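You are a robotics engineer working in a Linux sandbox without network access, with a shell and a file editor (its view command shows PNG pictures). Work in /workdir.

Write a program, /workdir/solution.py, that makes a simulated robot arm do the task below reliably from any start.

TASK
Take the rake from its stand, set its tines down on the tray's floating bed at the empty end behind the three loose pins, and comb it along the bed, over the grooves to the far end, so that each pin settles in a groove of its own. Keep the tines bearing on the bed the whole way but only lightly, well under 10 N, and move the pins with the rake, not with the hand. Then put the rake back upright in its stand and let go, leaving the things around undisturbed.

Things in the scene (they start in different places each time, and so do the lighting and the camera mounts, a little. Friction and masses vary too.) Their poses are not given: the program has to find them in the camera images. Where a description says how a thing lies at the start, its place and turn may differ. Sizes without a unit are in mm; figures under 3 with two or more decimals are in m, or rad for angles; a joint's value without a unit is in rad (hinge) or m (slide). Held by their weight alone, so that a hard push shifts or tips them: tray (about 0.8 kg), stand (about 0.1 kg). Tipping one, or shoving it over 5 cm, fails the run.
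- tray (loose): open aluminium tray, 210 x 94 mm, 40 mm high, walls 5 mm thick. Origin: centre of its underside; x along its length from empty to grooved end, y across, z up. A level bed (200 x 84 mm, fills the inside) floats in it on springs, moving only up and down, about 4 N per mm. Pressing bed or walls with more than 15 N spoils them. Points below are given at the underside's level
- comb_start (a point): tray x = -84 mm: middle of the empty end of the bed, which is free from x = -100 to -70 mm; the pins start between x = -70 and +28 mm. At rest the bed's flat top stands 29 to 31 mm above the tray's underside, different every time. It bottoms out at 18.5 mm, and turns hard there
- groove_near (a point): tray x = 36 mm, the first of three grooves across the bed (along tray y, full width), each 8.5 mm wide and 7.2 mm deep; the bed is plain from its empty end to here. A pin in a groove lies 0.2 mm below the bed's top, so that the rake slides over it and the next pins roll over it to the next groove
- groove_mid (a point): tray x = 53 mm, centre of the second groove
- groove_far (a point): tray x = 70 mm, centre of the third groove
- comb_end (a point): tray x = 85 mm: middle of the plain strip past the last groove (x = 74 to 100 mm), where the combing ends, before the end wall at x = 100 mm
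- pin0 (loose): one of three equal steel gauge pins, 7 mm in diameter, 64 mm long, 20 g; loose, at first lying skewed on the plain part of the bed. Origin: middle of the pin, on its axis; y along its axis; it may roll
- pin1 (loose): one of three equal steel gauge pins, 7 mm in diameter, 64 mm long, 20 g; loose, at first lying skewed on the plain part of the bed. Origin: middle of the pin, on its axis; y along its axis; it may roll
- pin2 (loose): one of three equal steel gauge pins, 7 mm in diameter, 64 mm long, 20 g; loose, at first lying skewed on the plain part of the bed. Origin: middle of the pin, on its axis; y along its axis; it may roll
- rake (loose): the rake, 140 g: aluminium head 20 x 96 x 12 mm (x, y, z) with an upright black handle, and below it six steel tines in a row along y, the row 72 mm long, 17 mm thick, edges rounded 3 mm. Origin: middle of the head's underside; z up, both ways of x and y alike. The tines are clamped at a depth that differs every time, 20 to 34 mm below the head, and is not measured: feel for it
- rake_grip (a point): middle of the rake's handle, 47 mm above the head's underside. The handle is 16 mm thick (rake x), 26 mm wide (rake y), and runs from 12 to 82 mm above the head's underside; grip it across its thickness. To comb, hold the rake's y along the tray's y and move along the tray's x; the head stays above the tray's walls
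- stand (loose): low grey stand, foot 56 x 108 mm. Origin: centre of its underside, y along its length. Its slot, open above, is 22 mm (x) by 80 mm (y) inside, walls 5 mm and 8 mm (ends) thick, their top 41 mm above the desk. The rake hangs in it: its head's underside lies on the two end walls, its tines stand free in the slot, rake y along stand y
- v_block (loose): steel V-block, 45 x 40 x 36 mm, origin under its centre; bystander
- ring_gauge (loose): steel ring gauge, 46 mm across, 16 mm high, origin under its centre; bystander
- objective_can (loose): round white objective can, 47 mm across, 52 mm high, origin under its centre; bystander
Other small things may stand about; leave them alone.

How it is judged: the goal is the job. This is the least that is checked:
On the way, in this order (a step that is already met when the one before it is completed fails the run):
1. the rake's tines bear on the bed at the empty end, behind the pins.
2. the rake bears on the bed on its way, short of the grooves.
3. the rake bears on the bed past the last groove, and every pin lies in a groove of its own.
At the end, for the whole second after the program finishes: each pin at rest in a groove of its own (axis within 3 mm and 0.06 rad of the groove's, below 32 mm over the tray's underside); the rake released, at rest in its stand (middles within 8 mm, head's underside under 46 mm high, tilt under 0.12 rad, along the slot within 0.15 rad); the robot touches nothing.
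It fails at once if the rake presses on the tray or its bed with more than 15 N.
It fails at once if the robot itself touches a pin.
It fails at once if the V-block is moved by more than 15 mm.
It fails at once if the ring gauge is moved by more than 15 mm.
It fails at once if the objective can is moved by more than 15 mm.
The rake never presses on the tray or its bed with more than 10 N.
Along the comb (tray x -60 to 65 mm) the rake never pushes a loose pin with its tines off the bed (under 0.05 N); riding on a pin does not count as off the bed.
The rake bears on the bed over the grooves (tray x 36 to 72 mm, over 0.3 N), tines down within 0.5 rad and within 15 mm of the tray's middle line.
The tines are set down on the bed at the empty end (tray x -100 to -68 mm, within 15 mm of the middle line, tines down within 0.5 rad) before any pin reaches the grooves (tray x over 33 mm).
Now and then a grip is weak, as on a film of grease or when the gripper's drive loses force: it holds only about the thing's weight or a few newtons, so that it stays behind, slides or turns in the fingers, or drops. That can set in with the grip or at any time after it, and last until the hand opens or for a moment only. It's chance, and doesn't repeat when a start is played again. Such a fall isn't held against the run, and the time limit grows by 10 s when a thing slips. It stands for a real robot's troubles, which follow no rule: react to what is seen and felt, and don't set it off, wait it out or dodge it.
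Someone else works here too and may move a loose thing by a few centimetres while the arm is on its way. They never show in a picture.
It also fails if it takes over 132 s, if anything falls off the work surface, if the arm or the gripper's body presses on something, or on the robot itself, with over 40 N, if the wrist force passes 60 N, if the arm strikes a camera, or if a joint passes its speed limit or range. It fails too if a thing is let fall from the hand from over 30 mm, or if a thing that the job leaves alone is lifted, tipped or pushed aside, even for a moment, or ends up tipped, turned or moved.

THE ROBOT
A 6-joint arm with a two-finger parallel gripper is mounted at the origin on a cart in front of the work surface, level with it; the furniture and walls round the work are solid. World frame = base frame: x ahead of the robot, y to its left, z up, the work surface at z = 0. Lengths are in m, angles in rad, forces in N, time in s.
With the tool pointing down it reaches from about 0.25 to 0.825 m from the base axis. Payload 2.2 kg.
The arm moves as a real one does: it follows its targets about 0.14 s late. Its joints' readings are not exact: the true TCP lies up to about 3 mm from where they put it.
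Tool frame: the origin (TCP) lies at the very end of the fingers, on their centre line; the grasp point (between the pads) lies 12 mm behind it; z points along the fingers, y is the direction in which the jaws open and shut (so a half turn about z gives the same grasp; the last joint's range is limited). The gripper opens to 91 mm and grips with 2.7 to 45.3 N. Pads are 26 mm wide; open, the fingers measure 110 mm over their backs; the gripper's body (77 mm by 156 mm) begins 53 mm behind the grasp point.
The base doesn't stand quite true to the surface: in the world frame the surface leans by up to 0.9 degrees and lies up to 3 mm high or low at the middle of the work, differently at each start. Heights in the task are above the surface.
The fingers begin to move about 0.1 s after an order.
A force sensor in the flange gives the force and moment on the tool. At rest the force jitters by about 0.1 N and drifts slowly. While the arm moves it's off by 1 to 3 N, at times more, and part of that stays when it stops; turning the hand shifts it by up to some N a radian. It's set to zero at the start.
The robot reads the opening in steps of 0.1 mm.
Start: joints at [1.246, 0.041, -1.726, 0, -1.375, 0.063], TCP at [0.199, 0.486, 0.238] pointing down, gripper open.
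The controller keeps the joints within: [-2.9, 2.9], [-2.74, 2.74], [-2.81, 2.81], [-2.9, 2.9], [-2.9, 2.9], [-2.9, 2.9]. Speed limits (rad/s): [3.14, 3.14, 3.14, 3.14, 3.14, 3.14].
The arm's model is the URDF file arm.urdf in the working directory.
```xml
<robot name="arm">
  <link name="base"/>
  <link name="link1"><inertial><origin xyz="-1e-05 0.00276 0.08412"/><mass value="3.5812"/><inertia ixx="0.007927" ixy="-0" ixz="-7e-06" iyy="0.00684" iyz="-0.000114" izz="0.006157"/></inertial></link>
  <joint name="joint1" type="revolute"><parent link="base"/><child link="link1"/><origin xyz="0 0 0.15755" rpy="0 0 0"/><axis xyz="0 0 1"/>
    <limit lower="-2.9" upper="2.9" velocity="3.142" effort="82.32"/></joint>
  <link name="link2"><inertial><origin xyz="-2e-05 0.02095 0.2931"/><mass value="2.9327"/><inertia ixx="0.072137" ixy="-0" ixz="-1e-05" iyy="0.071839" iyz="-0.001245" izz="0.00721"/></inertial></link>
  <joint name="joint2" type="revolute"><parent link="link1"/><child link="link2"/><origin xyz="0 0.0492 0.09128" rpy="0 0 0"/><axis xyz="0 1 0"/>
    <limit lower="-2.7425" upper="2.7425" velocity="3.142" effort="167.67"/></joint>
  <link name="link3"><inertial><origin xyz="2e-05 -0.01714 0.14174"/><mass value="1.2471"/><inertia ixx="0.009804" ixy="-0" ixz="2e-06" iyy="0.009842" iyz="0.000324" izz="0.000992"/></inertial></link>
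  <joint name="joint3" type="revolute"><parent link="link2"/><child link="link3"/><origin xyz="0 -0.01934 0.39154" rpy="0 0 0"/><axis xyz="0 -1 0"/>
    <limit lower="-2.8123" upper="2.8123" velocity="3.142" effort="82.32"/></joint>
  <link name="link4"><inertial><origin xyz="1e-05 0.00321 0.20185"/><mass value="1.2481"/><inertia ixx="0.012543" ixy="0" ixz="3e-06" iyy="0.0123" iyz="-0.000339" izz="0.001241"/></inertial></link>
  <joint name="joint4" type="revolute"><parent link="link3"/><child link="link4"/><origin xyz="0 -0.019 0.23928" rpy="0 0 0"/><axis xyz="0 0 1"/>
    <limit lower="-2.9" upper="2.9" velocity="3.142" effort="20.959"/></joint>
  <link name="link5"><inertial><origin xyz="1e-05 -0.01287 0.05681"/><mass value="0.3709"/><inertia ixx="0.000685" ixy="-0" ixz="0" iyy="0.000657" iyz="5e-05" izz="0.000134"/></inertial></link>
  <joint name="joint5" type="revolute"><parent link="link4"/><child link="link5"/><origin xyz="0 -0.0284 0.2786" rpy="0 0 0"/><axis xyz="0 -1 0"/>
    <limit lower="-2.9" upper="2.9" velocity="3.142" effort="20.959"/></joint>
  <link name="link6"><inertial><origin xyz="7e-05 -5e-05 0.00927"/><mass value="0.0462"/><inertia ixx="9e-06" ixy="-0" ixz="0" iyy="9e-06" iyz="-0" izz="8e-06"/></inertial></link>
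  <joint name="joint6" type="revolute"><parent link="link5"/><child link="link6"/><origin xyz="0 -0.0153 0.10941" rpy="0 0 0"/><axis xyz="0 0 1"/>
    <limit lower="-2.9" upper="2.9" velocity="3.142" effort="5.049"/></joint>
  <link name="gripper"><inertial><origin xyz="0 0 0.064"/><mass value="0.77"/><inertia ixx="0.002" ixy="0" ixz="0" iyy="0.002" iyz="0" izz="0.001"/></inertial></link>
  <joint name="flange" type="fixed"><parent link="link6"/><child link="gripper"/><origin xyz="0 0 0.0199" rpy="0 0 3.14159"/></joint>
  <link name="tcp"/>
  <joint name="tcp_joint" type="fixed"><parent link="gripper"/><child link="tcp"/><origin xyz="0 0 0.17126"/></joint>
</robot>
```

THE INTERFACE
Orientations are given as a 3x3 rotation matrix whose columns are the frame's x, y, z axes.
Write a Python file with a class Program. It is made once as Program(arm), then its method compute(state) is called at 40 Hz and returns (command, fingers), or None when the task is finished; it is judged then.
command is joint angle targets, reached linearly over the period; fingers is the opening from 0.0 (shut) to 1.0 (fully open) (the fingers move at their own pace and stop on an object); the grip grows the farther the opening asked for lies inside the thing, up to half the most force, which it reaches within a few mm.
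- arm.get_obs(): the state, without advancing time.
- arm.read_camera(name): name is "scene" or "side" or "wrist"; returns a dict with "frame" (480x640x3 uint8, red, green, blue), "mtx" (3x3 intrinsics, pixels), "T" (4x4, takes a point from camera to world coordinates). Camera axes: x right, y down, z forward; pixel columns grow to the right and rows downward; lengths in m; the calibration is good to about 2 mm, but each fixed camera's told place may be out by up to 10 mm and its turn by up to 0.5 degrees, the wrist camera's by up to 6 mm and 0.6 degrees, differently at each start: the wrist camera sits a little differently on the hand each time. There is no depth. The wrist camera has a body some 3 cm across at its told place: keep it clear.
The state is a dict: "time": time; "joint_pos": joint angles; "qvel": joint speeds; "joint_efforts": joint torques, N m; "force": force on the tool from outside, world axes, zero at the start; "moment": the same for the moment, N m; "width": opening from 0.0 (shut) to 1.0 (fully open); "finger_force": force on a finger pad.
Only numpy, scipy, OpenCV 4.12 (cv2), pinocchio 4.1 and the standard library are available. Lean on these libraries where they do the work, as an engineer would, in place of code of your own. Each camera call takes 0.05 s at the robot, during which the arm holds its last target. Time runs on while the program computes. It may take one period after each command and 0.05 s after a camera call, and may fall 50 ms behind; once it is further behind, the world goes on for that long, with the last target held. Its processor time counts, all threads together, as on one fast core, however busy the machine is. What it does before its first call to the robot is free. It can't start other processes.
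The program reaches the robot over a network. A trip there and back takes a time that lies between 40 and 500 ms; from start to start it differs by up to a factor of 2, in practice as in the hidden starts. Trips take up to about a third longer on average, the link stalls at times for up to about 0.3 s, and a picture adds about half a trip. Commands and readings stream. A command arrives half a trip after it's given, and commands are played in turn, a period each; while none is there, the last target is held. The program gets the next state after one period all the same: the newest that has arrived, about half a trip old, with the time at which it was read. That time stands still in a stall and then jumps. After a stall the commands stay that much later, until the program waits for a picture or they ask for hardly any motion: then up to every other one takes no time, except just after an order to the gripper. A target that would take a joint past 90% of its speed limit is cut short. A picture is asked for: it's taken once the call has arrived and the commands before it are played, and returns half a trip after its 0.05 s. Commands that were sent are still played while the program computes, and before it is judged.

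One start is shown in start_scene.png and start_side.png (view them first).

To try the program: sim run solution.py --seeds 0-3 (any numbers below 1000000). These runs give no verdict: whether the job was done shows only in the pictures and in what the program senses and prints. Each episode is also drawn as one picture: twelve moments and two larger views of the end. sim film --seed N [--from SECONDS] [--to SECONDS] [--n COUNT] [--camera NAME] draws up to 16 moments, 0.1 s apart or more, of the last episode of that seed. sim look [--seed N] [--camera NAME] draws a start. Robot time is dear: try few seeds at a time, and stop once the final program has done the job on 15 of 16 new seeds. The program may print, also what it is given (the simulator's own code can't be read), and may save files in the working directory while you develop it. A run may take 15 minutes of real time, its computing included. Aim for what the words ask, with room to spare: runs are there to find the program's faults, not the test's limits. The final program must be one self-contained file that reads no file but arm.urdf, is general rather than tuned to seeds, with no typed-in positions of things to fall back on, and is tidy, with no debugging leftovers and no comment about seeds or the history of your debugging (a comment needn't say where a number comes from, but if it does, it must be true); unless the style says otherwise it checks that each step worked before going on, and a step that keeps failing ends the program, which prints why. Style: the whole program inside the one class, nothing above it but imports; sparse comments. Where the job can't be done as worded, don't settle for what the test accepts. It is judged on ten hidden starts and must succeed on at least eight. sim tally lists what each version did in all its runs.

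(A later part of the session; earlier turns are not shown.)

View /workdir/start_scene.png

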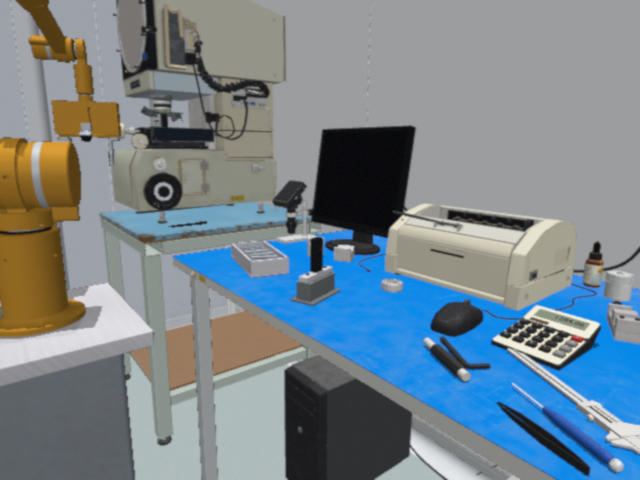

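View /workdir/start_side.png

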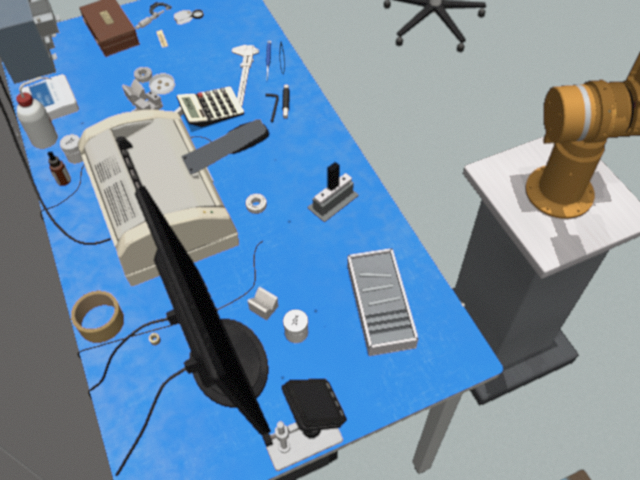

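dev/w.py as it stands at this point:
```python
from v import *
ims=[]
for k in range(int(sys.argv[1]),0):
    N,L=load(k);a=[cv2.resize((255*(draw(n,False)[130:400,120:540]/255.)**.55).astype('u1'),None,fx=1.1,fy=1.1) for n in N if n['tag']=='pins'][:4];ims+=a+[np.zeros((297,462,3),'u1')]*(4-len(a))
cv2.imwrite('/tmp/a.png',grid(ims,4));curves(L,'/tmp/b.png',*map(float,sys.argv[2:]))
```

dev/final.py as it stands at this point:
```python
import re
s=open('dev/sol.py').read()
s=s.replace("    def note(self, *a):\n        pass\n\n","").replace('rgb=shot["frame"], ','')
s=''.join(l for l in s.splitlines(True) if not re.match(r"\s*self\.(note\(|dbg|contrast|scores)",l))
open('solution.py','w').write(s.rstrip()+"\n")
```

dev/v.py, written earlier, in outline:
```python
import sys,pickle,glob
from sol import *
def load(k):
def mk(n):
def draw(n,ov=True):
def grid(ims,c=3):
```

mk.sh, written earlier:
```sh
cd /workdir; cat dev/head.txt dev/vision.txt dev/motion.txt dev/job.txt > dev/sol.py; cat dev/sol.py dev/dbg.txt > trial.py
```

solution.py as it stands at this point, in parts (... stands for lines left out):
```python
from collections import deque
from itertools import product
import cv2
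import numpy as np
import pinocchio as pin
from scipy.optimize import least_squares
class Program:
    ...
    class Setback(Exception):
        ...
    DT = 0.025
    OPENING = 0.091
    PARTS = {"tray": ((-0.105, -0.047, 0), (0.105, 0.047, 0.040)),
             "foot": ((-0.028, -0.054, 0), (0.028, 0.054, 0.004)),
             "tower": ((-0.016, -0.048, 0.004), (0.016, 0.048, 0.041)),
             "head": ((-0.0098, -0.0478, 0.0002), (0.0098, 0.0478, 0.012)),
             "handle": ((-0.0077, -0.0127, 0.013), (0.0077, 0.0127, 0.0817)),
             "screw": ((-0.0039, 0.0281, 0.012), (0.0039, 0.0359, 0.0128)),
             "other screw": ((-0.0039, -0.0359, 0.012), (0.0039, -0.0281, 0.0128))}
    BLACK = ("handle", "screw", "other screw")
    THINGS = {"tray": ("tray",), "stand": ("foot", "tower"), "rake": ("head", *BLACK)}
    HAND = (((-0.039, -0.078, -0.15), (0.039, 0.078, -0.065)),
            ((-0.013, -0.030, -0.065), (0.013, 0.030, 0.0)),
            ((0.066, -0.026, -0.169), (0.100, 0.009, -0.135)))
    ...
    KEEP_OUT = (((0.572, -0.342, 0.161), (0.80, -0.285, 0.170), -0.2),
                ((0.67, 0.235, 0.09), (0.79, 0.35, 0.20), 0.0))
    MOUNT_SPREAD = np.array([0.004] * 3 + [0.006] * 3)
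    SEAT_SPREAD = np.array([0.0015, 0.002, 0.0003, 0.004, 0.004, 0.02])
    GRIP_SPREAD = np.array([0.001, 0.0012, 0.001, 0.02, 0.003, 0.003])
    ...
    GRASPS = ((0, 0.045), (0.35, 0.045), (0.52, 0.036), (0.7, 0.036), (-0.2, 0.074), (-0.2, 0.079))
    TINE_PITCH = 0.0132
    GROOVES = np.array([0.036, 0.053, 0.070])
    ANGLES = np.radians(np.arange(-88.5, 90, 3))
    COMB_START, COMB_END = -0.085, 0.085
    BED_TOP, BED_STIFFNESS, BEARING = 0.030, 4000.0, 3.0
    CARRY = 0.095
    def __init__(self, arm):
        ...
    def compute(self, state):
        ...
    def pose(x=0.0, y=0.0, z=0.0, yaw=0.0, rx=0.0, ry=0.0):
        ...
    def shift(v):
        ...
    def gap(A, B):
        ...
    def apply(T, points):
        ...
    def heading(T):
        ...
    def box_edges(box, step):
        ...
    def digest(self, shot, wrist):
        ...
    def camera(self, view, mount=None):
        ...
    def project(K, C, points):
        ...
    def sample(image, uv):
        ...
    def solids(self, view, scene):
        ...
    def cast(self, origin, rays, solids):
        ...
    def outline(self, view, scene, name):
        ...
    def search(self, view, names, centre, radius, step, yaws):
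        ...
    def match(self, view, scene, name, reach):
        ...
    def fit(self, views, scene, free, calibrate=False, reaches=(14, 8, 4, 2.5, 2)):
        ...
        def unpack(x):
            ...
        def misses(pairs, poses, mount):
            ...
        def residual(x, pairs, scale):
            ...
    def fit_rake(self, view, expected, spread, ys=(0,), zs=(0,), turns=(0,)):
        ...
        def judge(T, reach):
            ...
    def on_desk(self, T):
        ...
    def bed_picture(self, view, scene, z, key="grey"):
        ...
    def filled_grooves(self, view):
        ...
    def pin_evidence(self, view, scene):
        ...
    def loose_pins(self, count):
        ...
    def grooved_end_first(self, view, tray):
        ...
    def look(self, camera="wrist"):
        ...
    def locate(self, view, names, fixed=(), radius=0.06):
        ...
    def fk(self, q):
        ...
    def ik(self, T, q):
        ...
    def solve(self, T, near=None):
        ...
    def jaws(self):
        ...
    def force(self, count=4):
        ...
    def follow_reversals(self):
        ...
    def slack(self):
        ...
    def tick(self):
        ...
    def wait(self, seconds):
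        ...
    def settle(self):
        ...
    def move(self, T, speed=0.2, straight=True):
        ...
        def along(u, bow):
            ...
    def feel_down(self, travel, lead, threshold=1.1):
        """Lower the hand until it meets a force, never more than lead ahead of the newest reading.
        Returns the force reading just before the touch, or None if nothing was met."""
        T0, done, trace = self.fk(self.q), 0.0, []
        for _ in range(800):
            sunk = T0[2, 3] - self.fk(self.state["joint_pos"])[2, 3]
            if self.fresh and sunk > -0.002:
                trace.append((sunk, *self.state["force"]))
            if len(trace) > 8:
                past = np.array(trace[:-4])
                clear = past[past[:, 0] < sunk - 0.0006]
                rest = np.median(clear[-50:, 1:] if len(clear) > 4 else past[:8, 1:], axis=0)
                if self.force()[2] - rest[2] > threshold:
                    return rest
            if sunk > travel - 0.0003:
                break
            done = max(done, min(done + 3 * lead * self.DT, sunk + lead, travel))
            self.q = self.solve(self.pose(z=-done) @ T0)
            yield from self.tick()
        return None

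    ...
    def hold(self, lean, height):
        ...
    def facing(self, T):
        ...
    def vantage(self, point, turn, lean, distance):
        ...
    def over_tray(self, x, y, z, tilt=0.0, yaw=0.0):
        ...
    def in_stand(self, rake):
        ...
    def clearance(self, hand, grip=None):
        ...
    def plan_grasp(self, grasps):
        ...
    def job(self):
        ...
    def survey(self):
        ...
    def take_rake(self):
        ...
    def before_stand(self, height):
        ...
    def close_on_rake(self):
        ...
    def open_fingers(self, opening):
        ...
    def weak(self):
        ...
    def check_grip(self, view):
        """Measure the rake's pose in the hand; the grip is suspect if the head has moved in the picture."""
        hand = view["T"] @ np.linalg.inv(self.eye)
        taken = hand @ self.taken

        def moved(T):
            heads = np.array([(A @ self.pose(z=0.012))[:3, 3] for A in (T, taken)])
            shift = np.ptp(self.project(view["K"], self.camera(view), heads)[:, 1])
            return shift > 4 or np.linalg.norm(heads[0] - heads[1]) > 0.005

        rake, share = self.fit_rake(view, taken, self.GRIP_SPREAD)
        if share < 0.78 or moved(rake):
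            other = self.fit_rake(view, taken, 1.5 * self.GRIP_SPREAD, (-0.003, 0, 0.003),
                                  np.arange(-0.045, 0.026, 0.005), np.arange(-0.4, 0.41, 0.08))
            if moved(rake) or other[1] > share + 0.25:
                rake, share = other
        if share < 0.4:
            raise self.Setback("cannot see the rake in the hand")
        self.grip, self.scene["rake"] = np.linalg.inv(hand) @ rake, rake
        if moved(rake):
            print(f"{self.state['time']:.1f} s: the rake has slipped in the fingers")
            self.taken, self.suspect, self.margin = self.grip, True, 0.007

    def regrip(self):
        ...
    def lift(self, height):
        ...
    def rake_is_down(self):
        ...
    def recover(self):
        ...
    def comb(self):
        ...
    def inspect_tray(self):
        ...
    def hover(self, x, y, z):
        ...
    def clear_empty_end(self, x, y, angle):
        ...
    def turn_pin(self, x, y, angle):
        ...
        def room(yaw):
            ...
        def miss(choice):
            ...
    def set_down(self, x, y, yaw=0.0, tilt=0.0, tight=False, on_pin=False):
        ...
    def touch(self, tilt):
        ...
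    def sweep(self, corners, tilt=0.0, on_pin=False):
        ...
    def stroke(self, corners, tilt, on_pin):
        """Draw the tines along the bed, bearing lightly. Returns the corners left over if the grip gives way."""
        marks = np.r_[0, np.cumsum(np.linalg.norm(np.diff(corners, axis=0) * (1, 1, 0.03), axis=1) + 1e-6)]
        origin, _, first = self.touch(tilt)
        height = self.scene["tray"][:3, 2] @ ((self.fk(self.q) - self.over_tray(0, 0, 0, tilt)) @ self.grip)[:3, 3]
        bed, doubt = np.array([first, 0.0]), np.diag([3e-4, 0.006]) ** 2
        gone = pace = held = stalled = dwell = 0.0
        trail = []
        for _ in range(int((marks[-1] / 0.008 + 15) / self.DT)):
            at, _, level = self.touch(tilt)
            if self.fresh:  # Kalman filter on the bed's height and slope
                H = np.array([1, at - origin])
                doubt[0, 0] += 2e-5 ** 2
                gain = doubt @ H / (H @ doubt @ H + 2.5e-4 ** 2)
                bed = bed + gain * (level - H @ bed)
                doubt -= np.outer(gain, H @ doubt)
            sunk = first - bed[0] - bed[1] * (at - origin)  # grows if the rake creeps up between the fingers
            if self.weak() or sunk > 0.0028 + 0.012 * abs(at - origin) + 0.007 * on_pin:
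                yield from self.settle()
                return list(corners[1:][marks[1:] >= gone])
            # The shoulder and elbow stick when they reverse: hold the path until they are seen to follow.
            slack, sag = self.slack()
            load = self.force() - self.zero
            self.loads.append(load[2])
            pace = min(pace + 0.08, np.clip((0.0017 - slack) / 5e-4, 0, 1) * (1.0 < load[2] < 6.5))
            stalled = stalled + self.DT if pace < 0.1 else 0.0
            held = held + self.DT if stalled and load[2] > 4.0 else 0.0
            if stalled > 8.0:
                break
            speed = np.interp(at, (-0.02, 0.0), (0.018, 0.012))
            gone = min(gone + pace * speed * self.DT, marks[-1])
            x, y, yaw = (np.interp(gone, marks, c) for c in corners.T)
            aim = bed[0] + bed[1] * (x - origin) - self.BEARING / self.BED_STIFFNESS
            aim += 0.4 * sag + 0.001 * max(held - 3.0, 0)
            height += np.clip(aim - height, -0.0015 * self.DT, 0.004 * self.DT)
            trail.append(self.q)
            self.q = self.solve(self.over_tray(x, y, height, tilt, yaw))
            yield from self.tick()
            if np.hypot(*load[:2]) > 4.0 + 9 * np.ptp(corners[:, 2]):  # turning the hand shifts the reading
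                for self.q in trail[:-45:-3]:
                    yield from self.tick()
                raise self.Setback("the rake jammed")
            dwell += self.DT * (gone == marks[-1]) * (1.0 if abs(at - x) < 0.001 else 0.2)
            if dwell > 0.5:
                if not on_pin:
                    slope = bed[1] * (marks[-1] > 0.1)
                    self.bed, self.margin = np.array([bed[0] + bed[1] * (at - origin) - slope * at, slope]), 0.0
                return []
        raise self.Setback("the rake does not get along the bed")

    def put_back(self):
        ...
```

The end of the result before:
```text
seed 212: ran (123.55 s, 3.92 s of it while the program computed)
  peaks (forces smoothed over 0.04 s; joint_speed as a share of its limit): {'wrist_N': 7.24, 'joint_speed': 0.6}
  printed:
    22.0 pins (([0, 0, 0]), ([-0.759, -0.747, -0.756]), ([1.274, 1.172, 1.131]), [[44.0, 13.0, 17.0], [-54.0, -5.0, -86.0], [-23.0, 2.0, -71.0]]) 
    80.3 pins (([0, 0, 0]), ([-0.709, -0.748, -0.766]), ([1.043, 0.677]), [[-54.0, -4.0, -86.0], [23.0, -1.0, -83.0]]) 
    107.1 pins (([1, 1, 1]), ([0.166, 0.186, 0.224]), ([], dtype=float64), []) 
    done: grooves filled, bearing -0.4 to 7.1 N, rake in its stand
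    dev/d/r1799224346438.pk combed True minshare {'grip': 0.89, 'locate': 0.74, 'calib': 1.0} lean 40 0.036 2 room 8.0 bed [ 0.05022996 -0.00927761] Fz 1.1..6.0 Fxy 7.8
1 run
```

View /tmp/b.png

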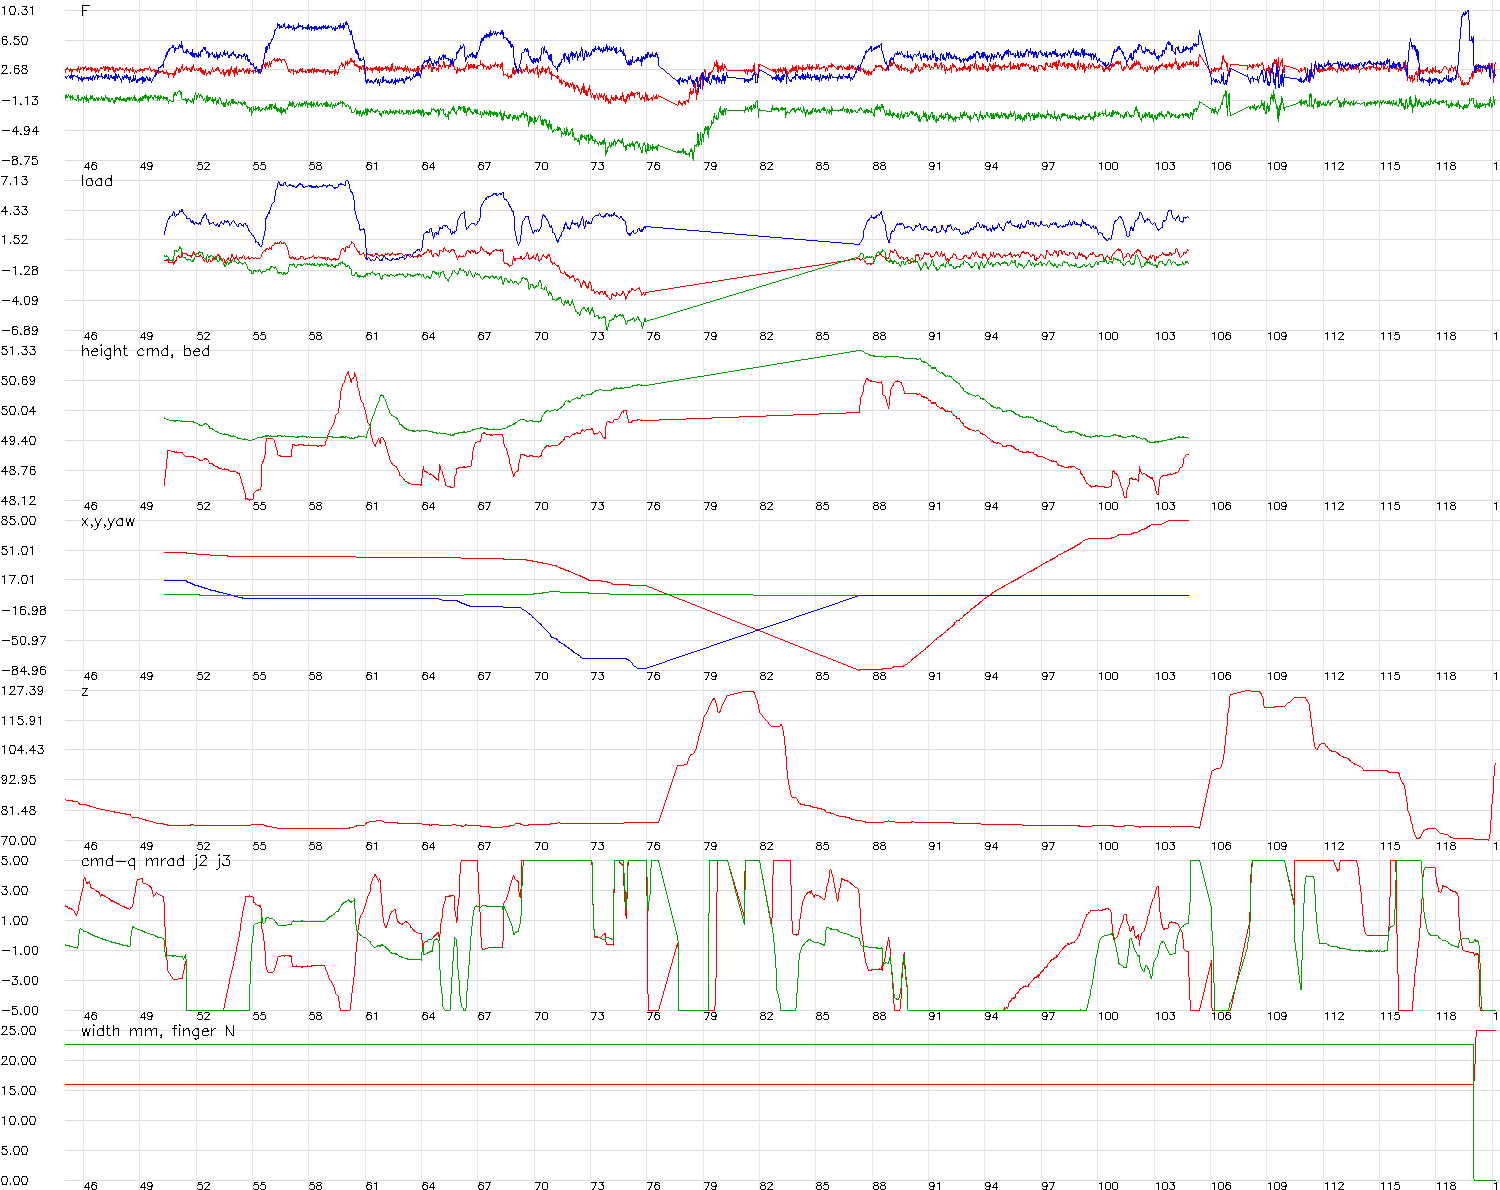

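```bash
cd /workdir && python - <<'E'
j=open('dev/job.txt').read()
j=j.replace('''            at, _, level = self.touch(tilt)
            if self.fresh:  # Kalman filter on the bed's height and slope
                H = np.array([1, at - origin])
''','''            at, _, level = self.touch(tilt)
            load, H = self.force() - self.zero, np.array([1, at - origin])
            self.loads.append(load[2])
            if self.fresh and (load[2] > 0.6 or level < H @ bed):  # Kalman filter on the bed's height and slope
''').replace('''            load = self.force() - self.zero
            self.loads.append(load[2])
''','')
j=j.replace("sunk = first - bed[0] - bed[1] * (at - origin)","sunk = first - H @ bed")
j=j.replace("held = held + self.DT if stalled and load[2] > 4.0 else 0.0","held = held + self.DT if stalled and load[2] > 5.0 else 0.0")
j=j.replace("aim += 0.4 * sag + 0.001 * max(held - 3.0, 0)","aim += max(0.4 * sag, -0.00015) + 0.0007 * max(held - 1.0, 0)")
j=j.replace("-0.0015 * self.DT, 0.004 * self.DT","-0.003 * self.DT, 0.004 * self.DT")
open('dev/job.txt','w').write(j)
E
sh dev/mk.sh; sim run trial.py --seeds 212 | grep -v drawn; python dev/w.py -1 45 130
```

View /tmp/b.png

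```text
seed 212: ran (128.33 s, 3.47 s of it while the program computed)
  peaks (forces smoothed over 0.04 s; joint_speed as a share of its limit): {'wrist_N': 7.4, 'joint_speed': 0.59}
  printed:
    22.0 pins (([0, 0, 0]), ([-0.758, -0.75 , -0.758]), ([1.278, 1.182, 1.151]), [[44.0, 13.0, 17.0], [-54.0, -5.0, -86.0], [-23.0, 2.0, -71.0]]) 
    70.9 pins (([0, 0, 0]), ([-0.708, -0.738, -0.76 ]), ([1.035, 0.78 ]), [[-54.0, -4.0, -86.0], [23.0, -1.0, -83.0]]) 
    96.2 pins (([1, 1, 1]), ([0.143, 0.195, 0.224]), ([], dtype=float64), []) 
    done: grooves filled, bearing 0.3 to 6.5 N, rake in its stand
    dev/d/r1799224578976.pk combed True minshare {'grip': 0.86, 'locate': 0.78, 'calib': 1.0} lean 40 0.036 2 room 8.0 bed [ 0.05020785 -0.00937   ] Fz 1.0..6.1 Fxy 7.7
1 run
```

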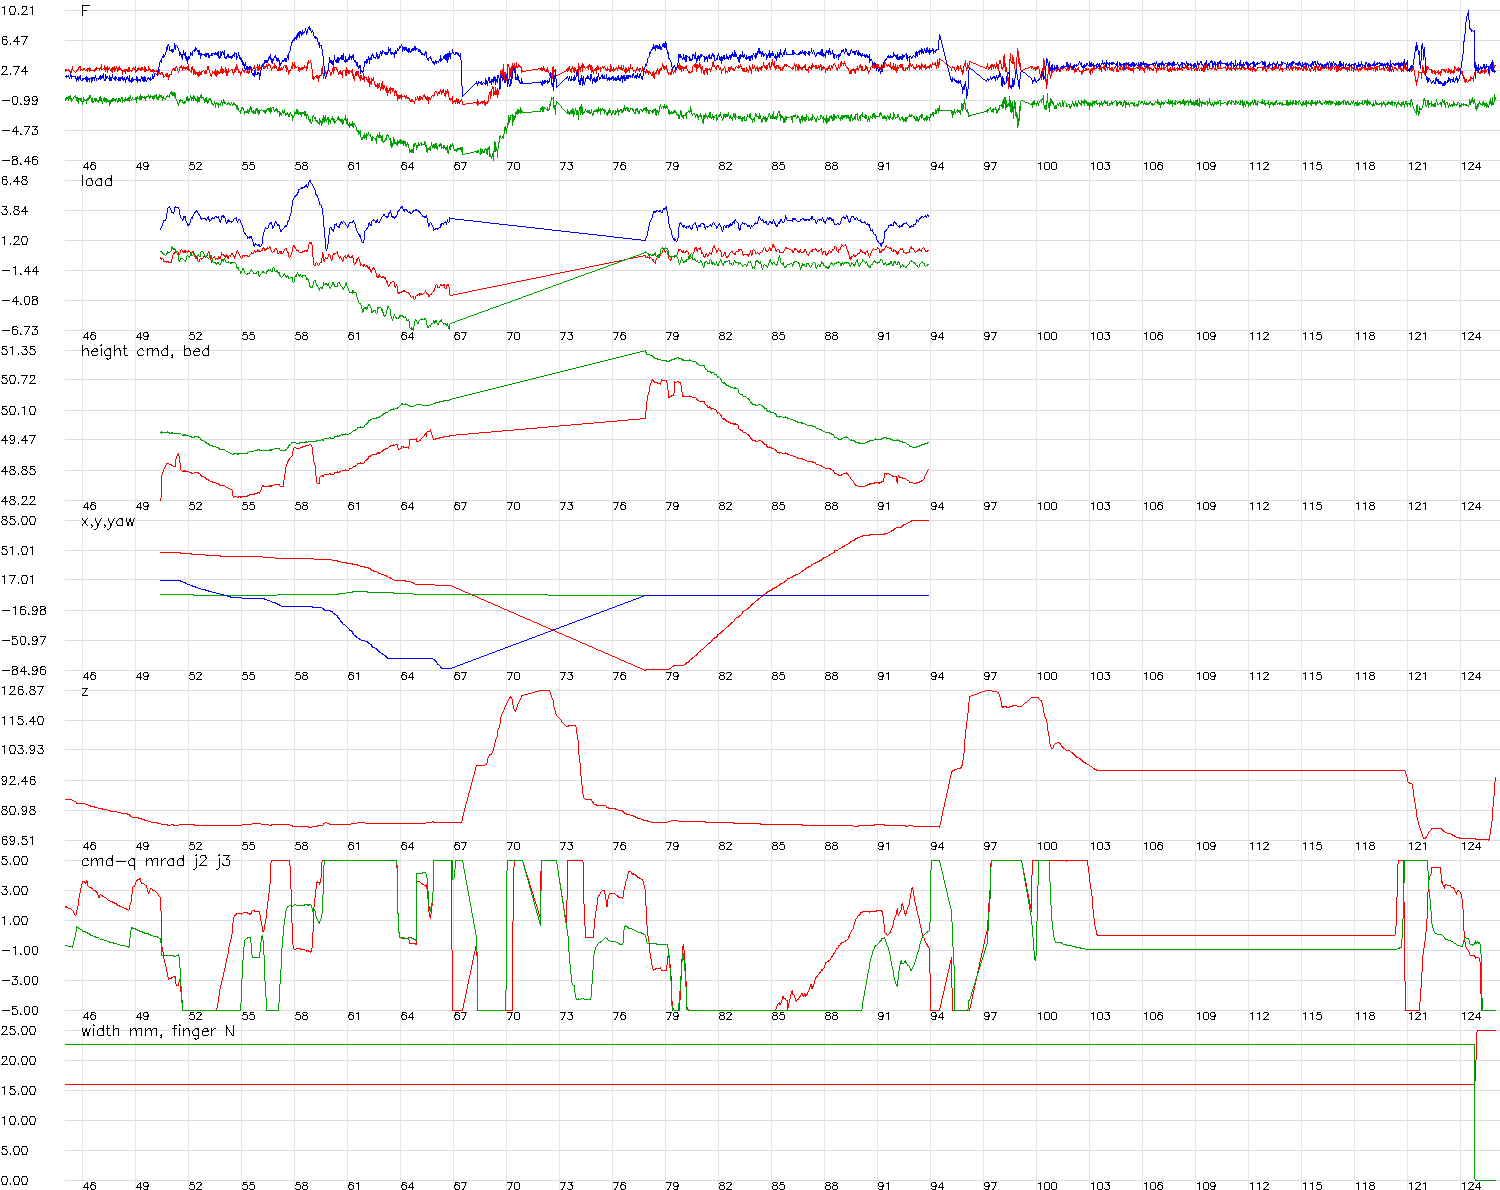

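```bash
cd /workdir && python - <<'E'
m=open('dev/motion.txt').read()
m=m.replace('''        T0, done, trace = self.fk(self.q), 0.0, []
''','''        T0, done, idle, trace = self.fk(self.q), 0.0, 0.0, []
''')
m=m.replace('''            if sunk > travel - 0.0003:
                break
            done = max(done, min(done + 3 * lead * self.DT, sunk + lead, travel))
''','''            if done == travel and (sunk > travel - 0.0003 or idle > 1.0):
                break
            goal = min(done + 3 * lead * self.DT, sunk + lead + 0.0004 * (idle > 1.5), travel)
            done, idle = (goal, 0.0) if goal > done + 1e-5 or goal == travel > done else (done, idle + self.DT)
''')
open('dev/motion.txt','w').write(m)
E
sed -n '/def feel_down/,/return None/p' dev/motion.txt
```

```text
    def feel_down(self, travel, lead, threshold=1.1):
        """Lower the hand until it meets a force, never more than lead ahead of the newest reading.
        Returns the force reading just before the touch, or None if nothing was met."""
        T0, done, idle, trace = self.fk(self.q), 0.0, 0.0, []
        for _ in range(800):
            sunk = T0[2, 3] - self.fk(self.state["joint_pos"])[2, 3]
            if self.fresh and sunk > -0.002:
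                trace.append((sunk, *self.state["force"]))
            if len(trace) > 8:
                past = np.array(trace[:-4])
                clear = past[past[:, 0] < sunk - 0.0006]
                rest = np.median(clear[-50:, 1:] if len(clear) > 4 else past[:8, 1:], axis=0)
                if self.force()[2] - rest[2] > threshold:
                    return rest
            if done == travel and (sunk > travel - 0.0003 or idle > 1.0):
                break
            goal = min(done + 3 * lead * self.DT, sunk + lead + 0.0004 * (idle > 1.5), travel)
            done, idle = (goal, 0.0) if goal > done + 1e-5 or goal == travel > done else (done, idle + self.DT)
            self.q = self.solve(self.pose(z=-done) @ T0)
            yield from self.tick()
        return None
```

```bash
cd /workdir && python - <<'E'
m=open('dev/motion.txt').read()
a=m.index('            if done == travel and');b=m.index('            self.q = self.solve(self.pose(z=-done)')
m=m[:a]+'''            if sunk > travel - 0.0003 or (done == travel and idle > 1.0):
                break
            if idle > 1.5:  # a stuck joint takes up the whole lead
                lead, idle = min(lead + 0.0003, most), 0.0
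            goal = max(done, min(done + 3 * lead * self.DT, sunk + lead, travel))
            done, idle = goal, (idle + self.DT) * (goal < done + 1e-5)
'''+m[b:]
m=m.replace("T0, done, idle, trace = self.fk(self.q), 0.0, 0.0, []","T0, most, done, idle, trace = self.fk(self.q), lead + 0.0006, 0.0, 0.0, []")
open('dev/motion.txt','w').write(m)
E
sh dev/mk.sh; python dev/final.py; awk 'length>120{print FNR": "length}' solution.py; sed -n '/def stroke/,/def put_back/p' solution.py; sim run solution.py --seeds 300-305 | grep -v drawn
```

```text
    def stroke(self, corners, tilt, on_pin):
        """Draw the tines along the bed, bearing lightly. Returns the corners left over if the grip gives way."""
        marks = np.r_[0, np.cumsum(np.linalg.norm(np.diff(corners, axis=0) * (1, 1, 0.03), axis=1) + 1e-6)]
        origin, _, first = self.touch(tilt)
        height = self.scene["tray"][:3, 2] @ ((self.fk(self.q) - self.over_tray(0, 0, 0, tilt)) @ self.grip)[:3, 3]
        bed, doubt = np.array([first, 0.0]), np.diag([3e-4, 0.006]) ** 2
        gone = pace = held = stalled = dwell = 0.0
        trail = [self.q]
        for _ in range(int((marks[-1] / 0.008 + 20) / self.DT)):
            at, _, level = self.touch(tilt)
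            load, H = self.force() - self.zero, np.array([1, at - origin])
            self.loads.append(load[2])
            if self.fresh and (load[2] > 0.6 or level < H @ bed):  # Kalman filter on the bed's height and slope
                doubt[0, 0] += 2e-5 ** 2
                gain = doubt @ H / (H @ doubt @ H + 2.5e-4 ** 2)
                bed = bed + gain * (level - H @ bed)
                doubt -= np.outer(gain, H @ doubt)
            sunk = first - H @ bed  # grows if the rake creeps up between the fingers
            if self.weak() or sunk > 0.0028 + 0.012 * abs(at - origin) + 0.007 * on_pin:
                yield from self.settle()
                return list(corners[1:][marks[1:] >= gone])
            # Joints stick when they reverse: hold the path until they are seen to follow.
            slack, sag = self.slack()
            free = np.clip((0.0017 - slack) / 5e-4, 0, 1) * (1.0 < load[2] < 6.5)
            stalled = stalled + self.DT if free < 0.1 else 0.0
            held = held + self.DT if stalled and load[2] > 5.0 else 0.0
            creep = 0.2 * (stalled > 2.5 and 1.8 < load[2] < 4.5)
            swing = np.abs(self.q - trail[-1]).max() / self.DT + 1e-6
            pace = min(pace + 0.08, max(free, creep), max(pace * 0.5 / swing, 0.2))
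            speed = np.interp(at, (-0.02, 0.0), (0.018, 0.012))
            gone = min(gone + pace * speed * self.DT, marks[-1])
            x, y, yaw = (np.interp(gone, marks, c) for c in corners.T)
            aim = bed[0] + bed[1] * (x - origin) - self.BEARING / self.BED_STIFFNESS
            aim += max(0.4 * sag, -0.00015) + 0.0007 * max(held - 1.0, 0)
            height += np.clip(aim - height, -0.003 * self.DT, 0.004 * self.DT)
            trail.append(self.q)
            self.q = self.solve(self.over_tray(x, y, height, tilt, yaw))
            yield from self.tick()
            if np.hypot(*load[:2]) > 4.0 + 9 * np.ptp(corners[:, 2]):  # turning the hand shifts the reading
                for self.q in trail[:-45:-3]:
                    yield from self.tick()
                raise self.Setback("the rake jammed")
            dwell += self.DT * (gone == marks[-1]) * (1.0 if abs(at - x) < 0.001 else 0.2)
            if dwell > 0.5:
                if not on_pin:
                    slope = bed[1] * (marks[-1] > 0.1)
                    self.bed, self.margin = np.array([bed[0] + bed[1] * (at - origin) - slope * at, slope]), 0.0
                return []
        raise self.Setback("the rake does not get along the bed")

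    def put_back(self):
seed 300: ran (73.72 s, 3.62 s of it while the program computed)
  peaks (forces smoothed over 0.04 s; joint_speed as a share of its limit): {'wrist_N': 8.93, 'joint_speed': 0.59}
  printed:
    27.8 s: the tines came down on a pin or a wall
    done: grooves filled, bearing 1.2 to 5.4 N, rake in its stand
seed 301: ran (91.33 s, 9.09 s of it while the program computed)
  peaks (forces smoothed over 0.04 s; joint_speed as a share of its limit): {'wrist_N': 7.63, 'joint_speed': 0.6}
  printed:
    done: grooves filled, bearing 1.1 to 5.0 N, rake in its stand
seed 302: ran (67.71 s, 2.81 s of it while the program computed)
  peaks (forces smoothed over 0.04 s; joint_speed as a share of its limit): {'wrist_N': 7.55, 'joint_speed': 0.6}
  printed:
    done: grooves filled, bearing 1.3 to 4.7 N, rake in its stand
seed 303: ran (57.24 s, 2.92 s of it while the program computed)
  peaks (forces smoothed over 0.04 s; joint_speed as a share of its limit): {'wrist_N': 7.65, 'joint_speed': 0.59}
  printed:
    done: grooves filled, bearing 1.2 to 4.4 N, rake in its stand
seed 304: ran (58.13 s, 3.11 s of it while the program computed)
  peaks (forces smoothed over 0.04 s; joint_speed as a share of its limit): {'wrist_N': 10.01, 'joint_speed': 0.6}
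  printed:
    done: grooves filled, bearing 1.2 to 5.0 N, rake in its stand
seed 305: ran (89.88 s, 4.58 s of it while the program computed)
  peaks (forces smoothed over 0.04 s; joint_speed as a share of its limit): {'wrist_N': 7.55, 'joint_speed': 0.6}
  printed:
    done: grooves filled, bearing 1.1 to 4.8 N, rake in its stand
6 run
```

```bash
cd /workdir && sim film --seed 300 --from 18 --to 40 --n 12 --camera wrist; python - <<'E'
import cv2,glob,numpy as np
ims=[cv2.imread(sorted(glob.glob(f'pics/film_*_{s}.png'))[-1])[675:,600:] for s in range(300,306)]
cv2.imwrite('/tmp/a.png',np.vstack([np.hstack(ims[:3]),np.hstack(ims[3:])]))
E
```

View /tmp/a.png

```text
picture: /workdir/pics/part_5_300.png
```

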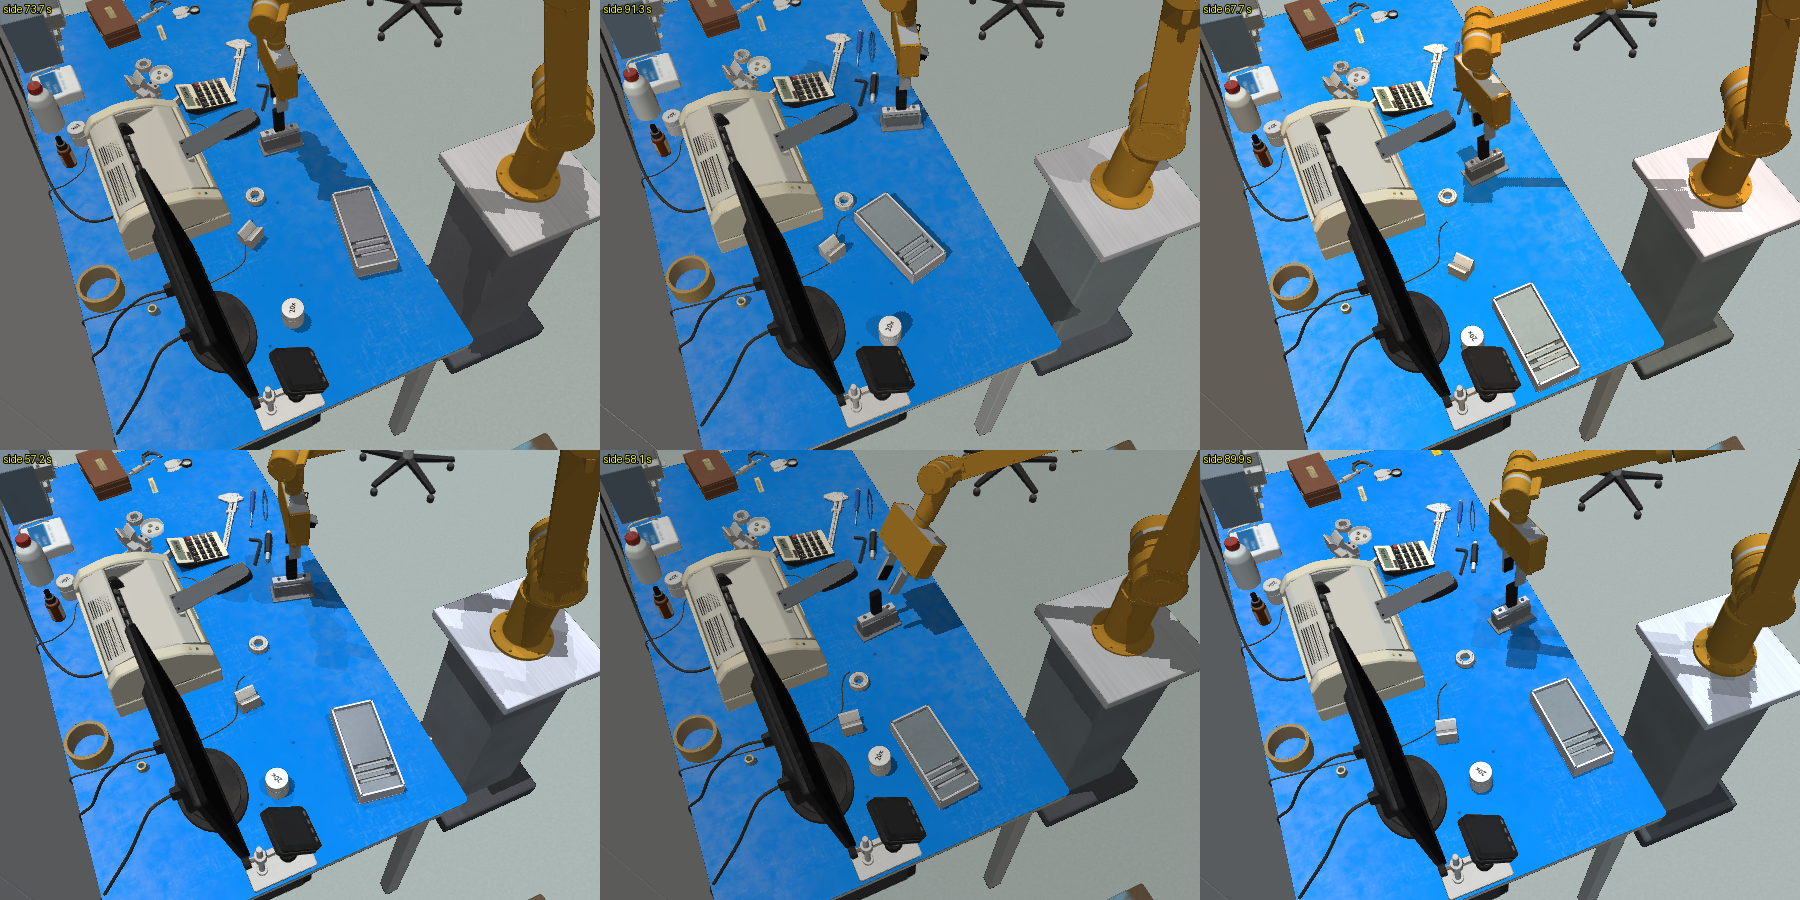

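View /workdir/pics/part_5_300.png

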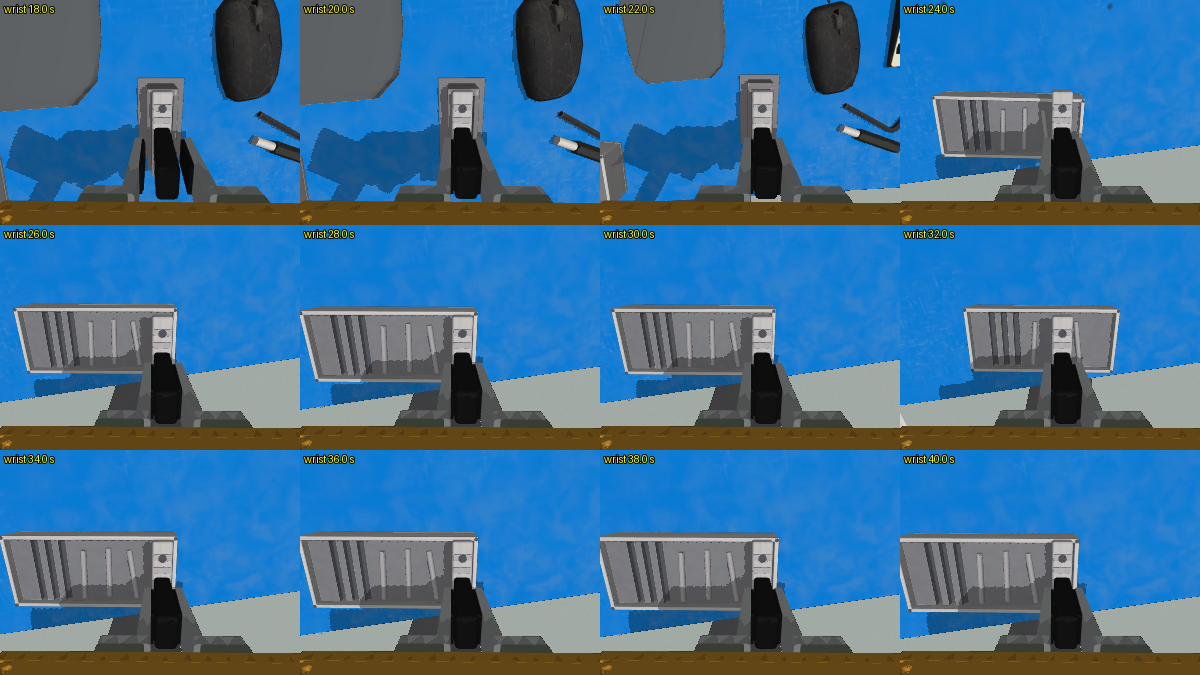

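```bash
cd /workdir && cat > dev/f2.py <<'E'
from v import *
p=Program(None)
def sim(seg,T0,gate):
    trace=[];h=[];last=-1;worst=-9;end=None
    for l in seg:
        sunk=T0-p.fk(l['joint_pos'])[2,3]
        if l['time']>last:
            h.append(l['force'][2]);last=l['time']
            if gate(sunk,l,trace): trace.append((sunk,l['force'][2]))
        if len(trace)>8 and sunk<.002:
            past=np.array(trace[:-4]);clear=past[past[:,0]<sunk-.0006];rest=np.median(clear[-50:,1] if len(clear)>4 else past[:8,1]);worst=max(worst,np.mean(h[-4:])-rest)
    return worst
A=[]
for f in sorted(glob.glob('dev/d/r*'))[-28:]:
    N,L=pickle.load(open(f,'rb'));i=1
    while i<len(L):
        if L[i]['where'].endswith('set_down/feel_down/tick') and 'feel_down' not in L[i-1]['where']:
            j=i
            while j<len(L) and 'feel_down' in L[j]['where']: j+=1
            T0=p.fk(L[i-1]['cmd'])[2,3]
            A.append([sim(L[i:j],T0,g) for g in (lambda s,l,t:s>-.002,lambda s,l,t:s>-.0003,lambda s,l,t:t or s>0 or (s>-.002 and np.abs(l['qvel']).max()<.01))]);i=j
        i+=1
print(np.sort(A,0)[::-1][:8].T,len(A))
E
python dev/f2.py
```

```text
[[0.7625 0.7462 0.7429 0.5727 0.568  0.5579 0.5146 0.4935]
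 [0.6734 0.5767 0.5337 0.5312 0.4933 0.4863 0.4696 0.4483]
 [0.5312 0.526  0.5137 0.5013 0.4696 0.4505 0.4239 0.4116]] 65
```

```bash
cd /workdir && python - <<'E'
m=open('dev/motion.txt').read()
m=m.replace('''            if self.fresh and sunk > -0.002:
''','''            arrived = sunk > 0 or (sunk > -0.002 and np.abs(self.state["qvel"]).max() < 0.01)
            if self.fresh and (trace or arrived):
''')
open('dev/motion.txt','w').write(m)
j=open('dev/job.txt').read()
j=j.replace('''                yield from self.settle()
                return list(''','''                if not gone and load[2] < 0.8 and not self.weak():
                    raise self.Setback("the tines are not on the bed")
                yield from self.settle()
                return list(''')
j=j.replace("if not gone and load[2] < 0.8","if gone < 0.003 and load[2] < 0.8")
j=j.replace("if share < 0.78 or moved(rake):","if share < 0.72 or moved(rake):")
open('dev/job.txt','w').write(j)
E
sh dev/mk.sh; python dev/final.py; md5sum solution.py; sim run solution.py --seeds 400-405 | grep -v drawn
```

```text
b61ae57ef09be2c1f62d1aa282e9976a  solution.py
seed 400: ran (62.86 s, 3.03 s of it while the program computed)
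  peaks (forces smoothed over 0.04 s; joint_speed as a share of its limit): {'wrist_N': 9.32, 'joint_speed': 0.6}
  printed:
    done: grooves filled, bearing 1.1 to 4.8 N, rake in its stand
seed 401: ran (60.01 s, 2.52 s of it while the program computed)
  peaks (forces smoothed over 0.04 s; joint_speed as a share of its limit): {'wrist_N': 3.29, 'joint_speed': 0.59}
  printed:
    done: grooves filled, bearing 0.4 to 4.6 N, rake in its stand
seed 402: ran (54.97 s, 2.77 s of it while the program computed)
  peaks (forces smoothed over 0.04 s; joint_speed as a share of its limit): {'wrist_N': 9.37, 'joint_speed': 0.59}
  printed:
    done: grooves filled, bearing 1.1 to 5.0 N, rake in its stand
seed 403: ran (49.64 s, 5.0 s of it while the program computed)
  peaks (forces smoothed over 0.04 s; joint_speed as a share of its limit): {'wrist_N': 2.43, 'joint_speed': 0.59}
  printed:
    13.2 s: cannot see the stand with the rake
    18.7 s: cannot see the stand with the rake
    24.4 s: cannot see the stand with the rake
    30.2 s: cannot see the stand with the rake
    36.0 s: cannot see the stand with the rake
    41.7 s: cannot see the stand with the rake
    47.4 s: cannot see the stand with the rake
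    stopped: too many steps failed
seed 404: ran (54.68 s, 3.51 s of it while the program computed)
  peaks (forces smoothed over 0.04 s; joint_speed as a share of its limit): {'wrist_N': 9.42, 'joint_speed': 0.6}
  printed:
    done: grooves filled, bearing 1.2 to 5.3 N, rake in its stand
seed 405: ran (60.22 s, 3.21 s of it while the program computed)
  peaks (forces smoothed over 0.04 s; joint_speed as a share of its limit): {'wrist_N': 10.92, 'joint_speed': 0.6}
  printed:
    done: grooves filled, bearing 1.3 to 5.4 N, rake in its stand
6 run
```

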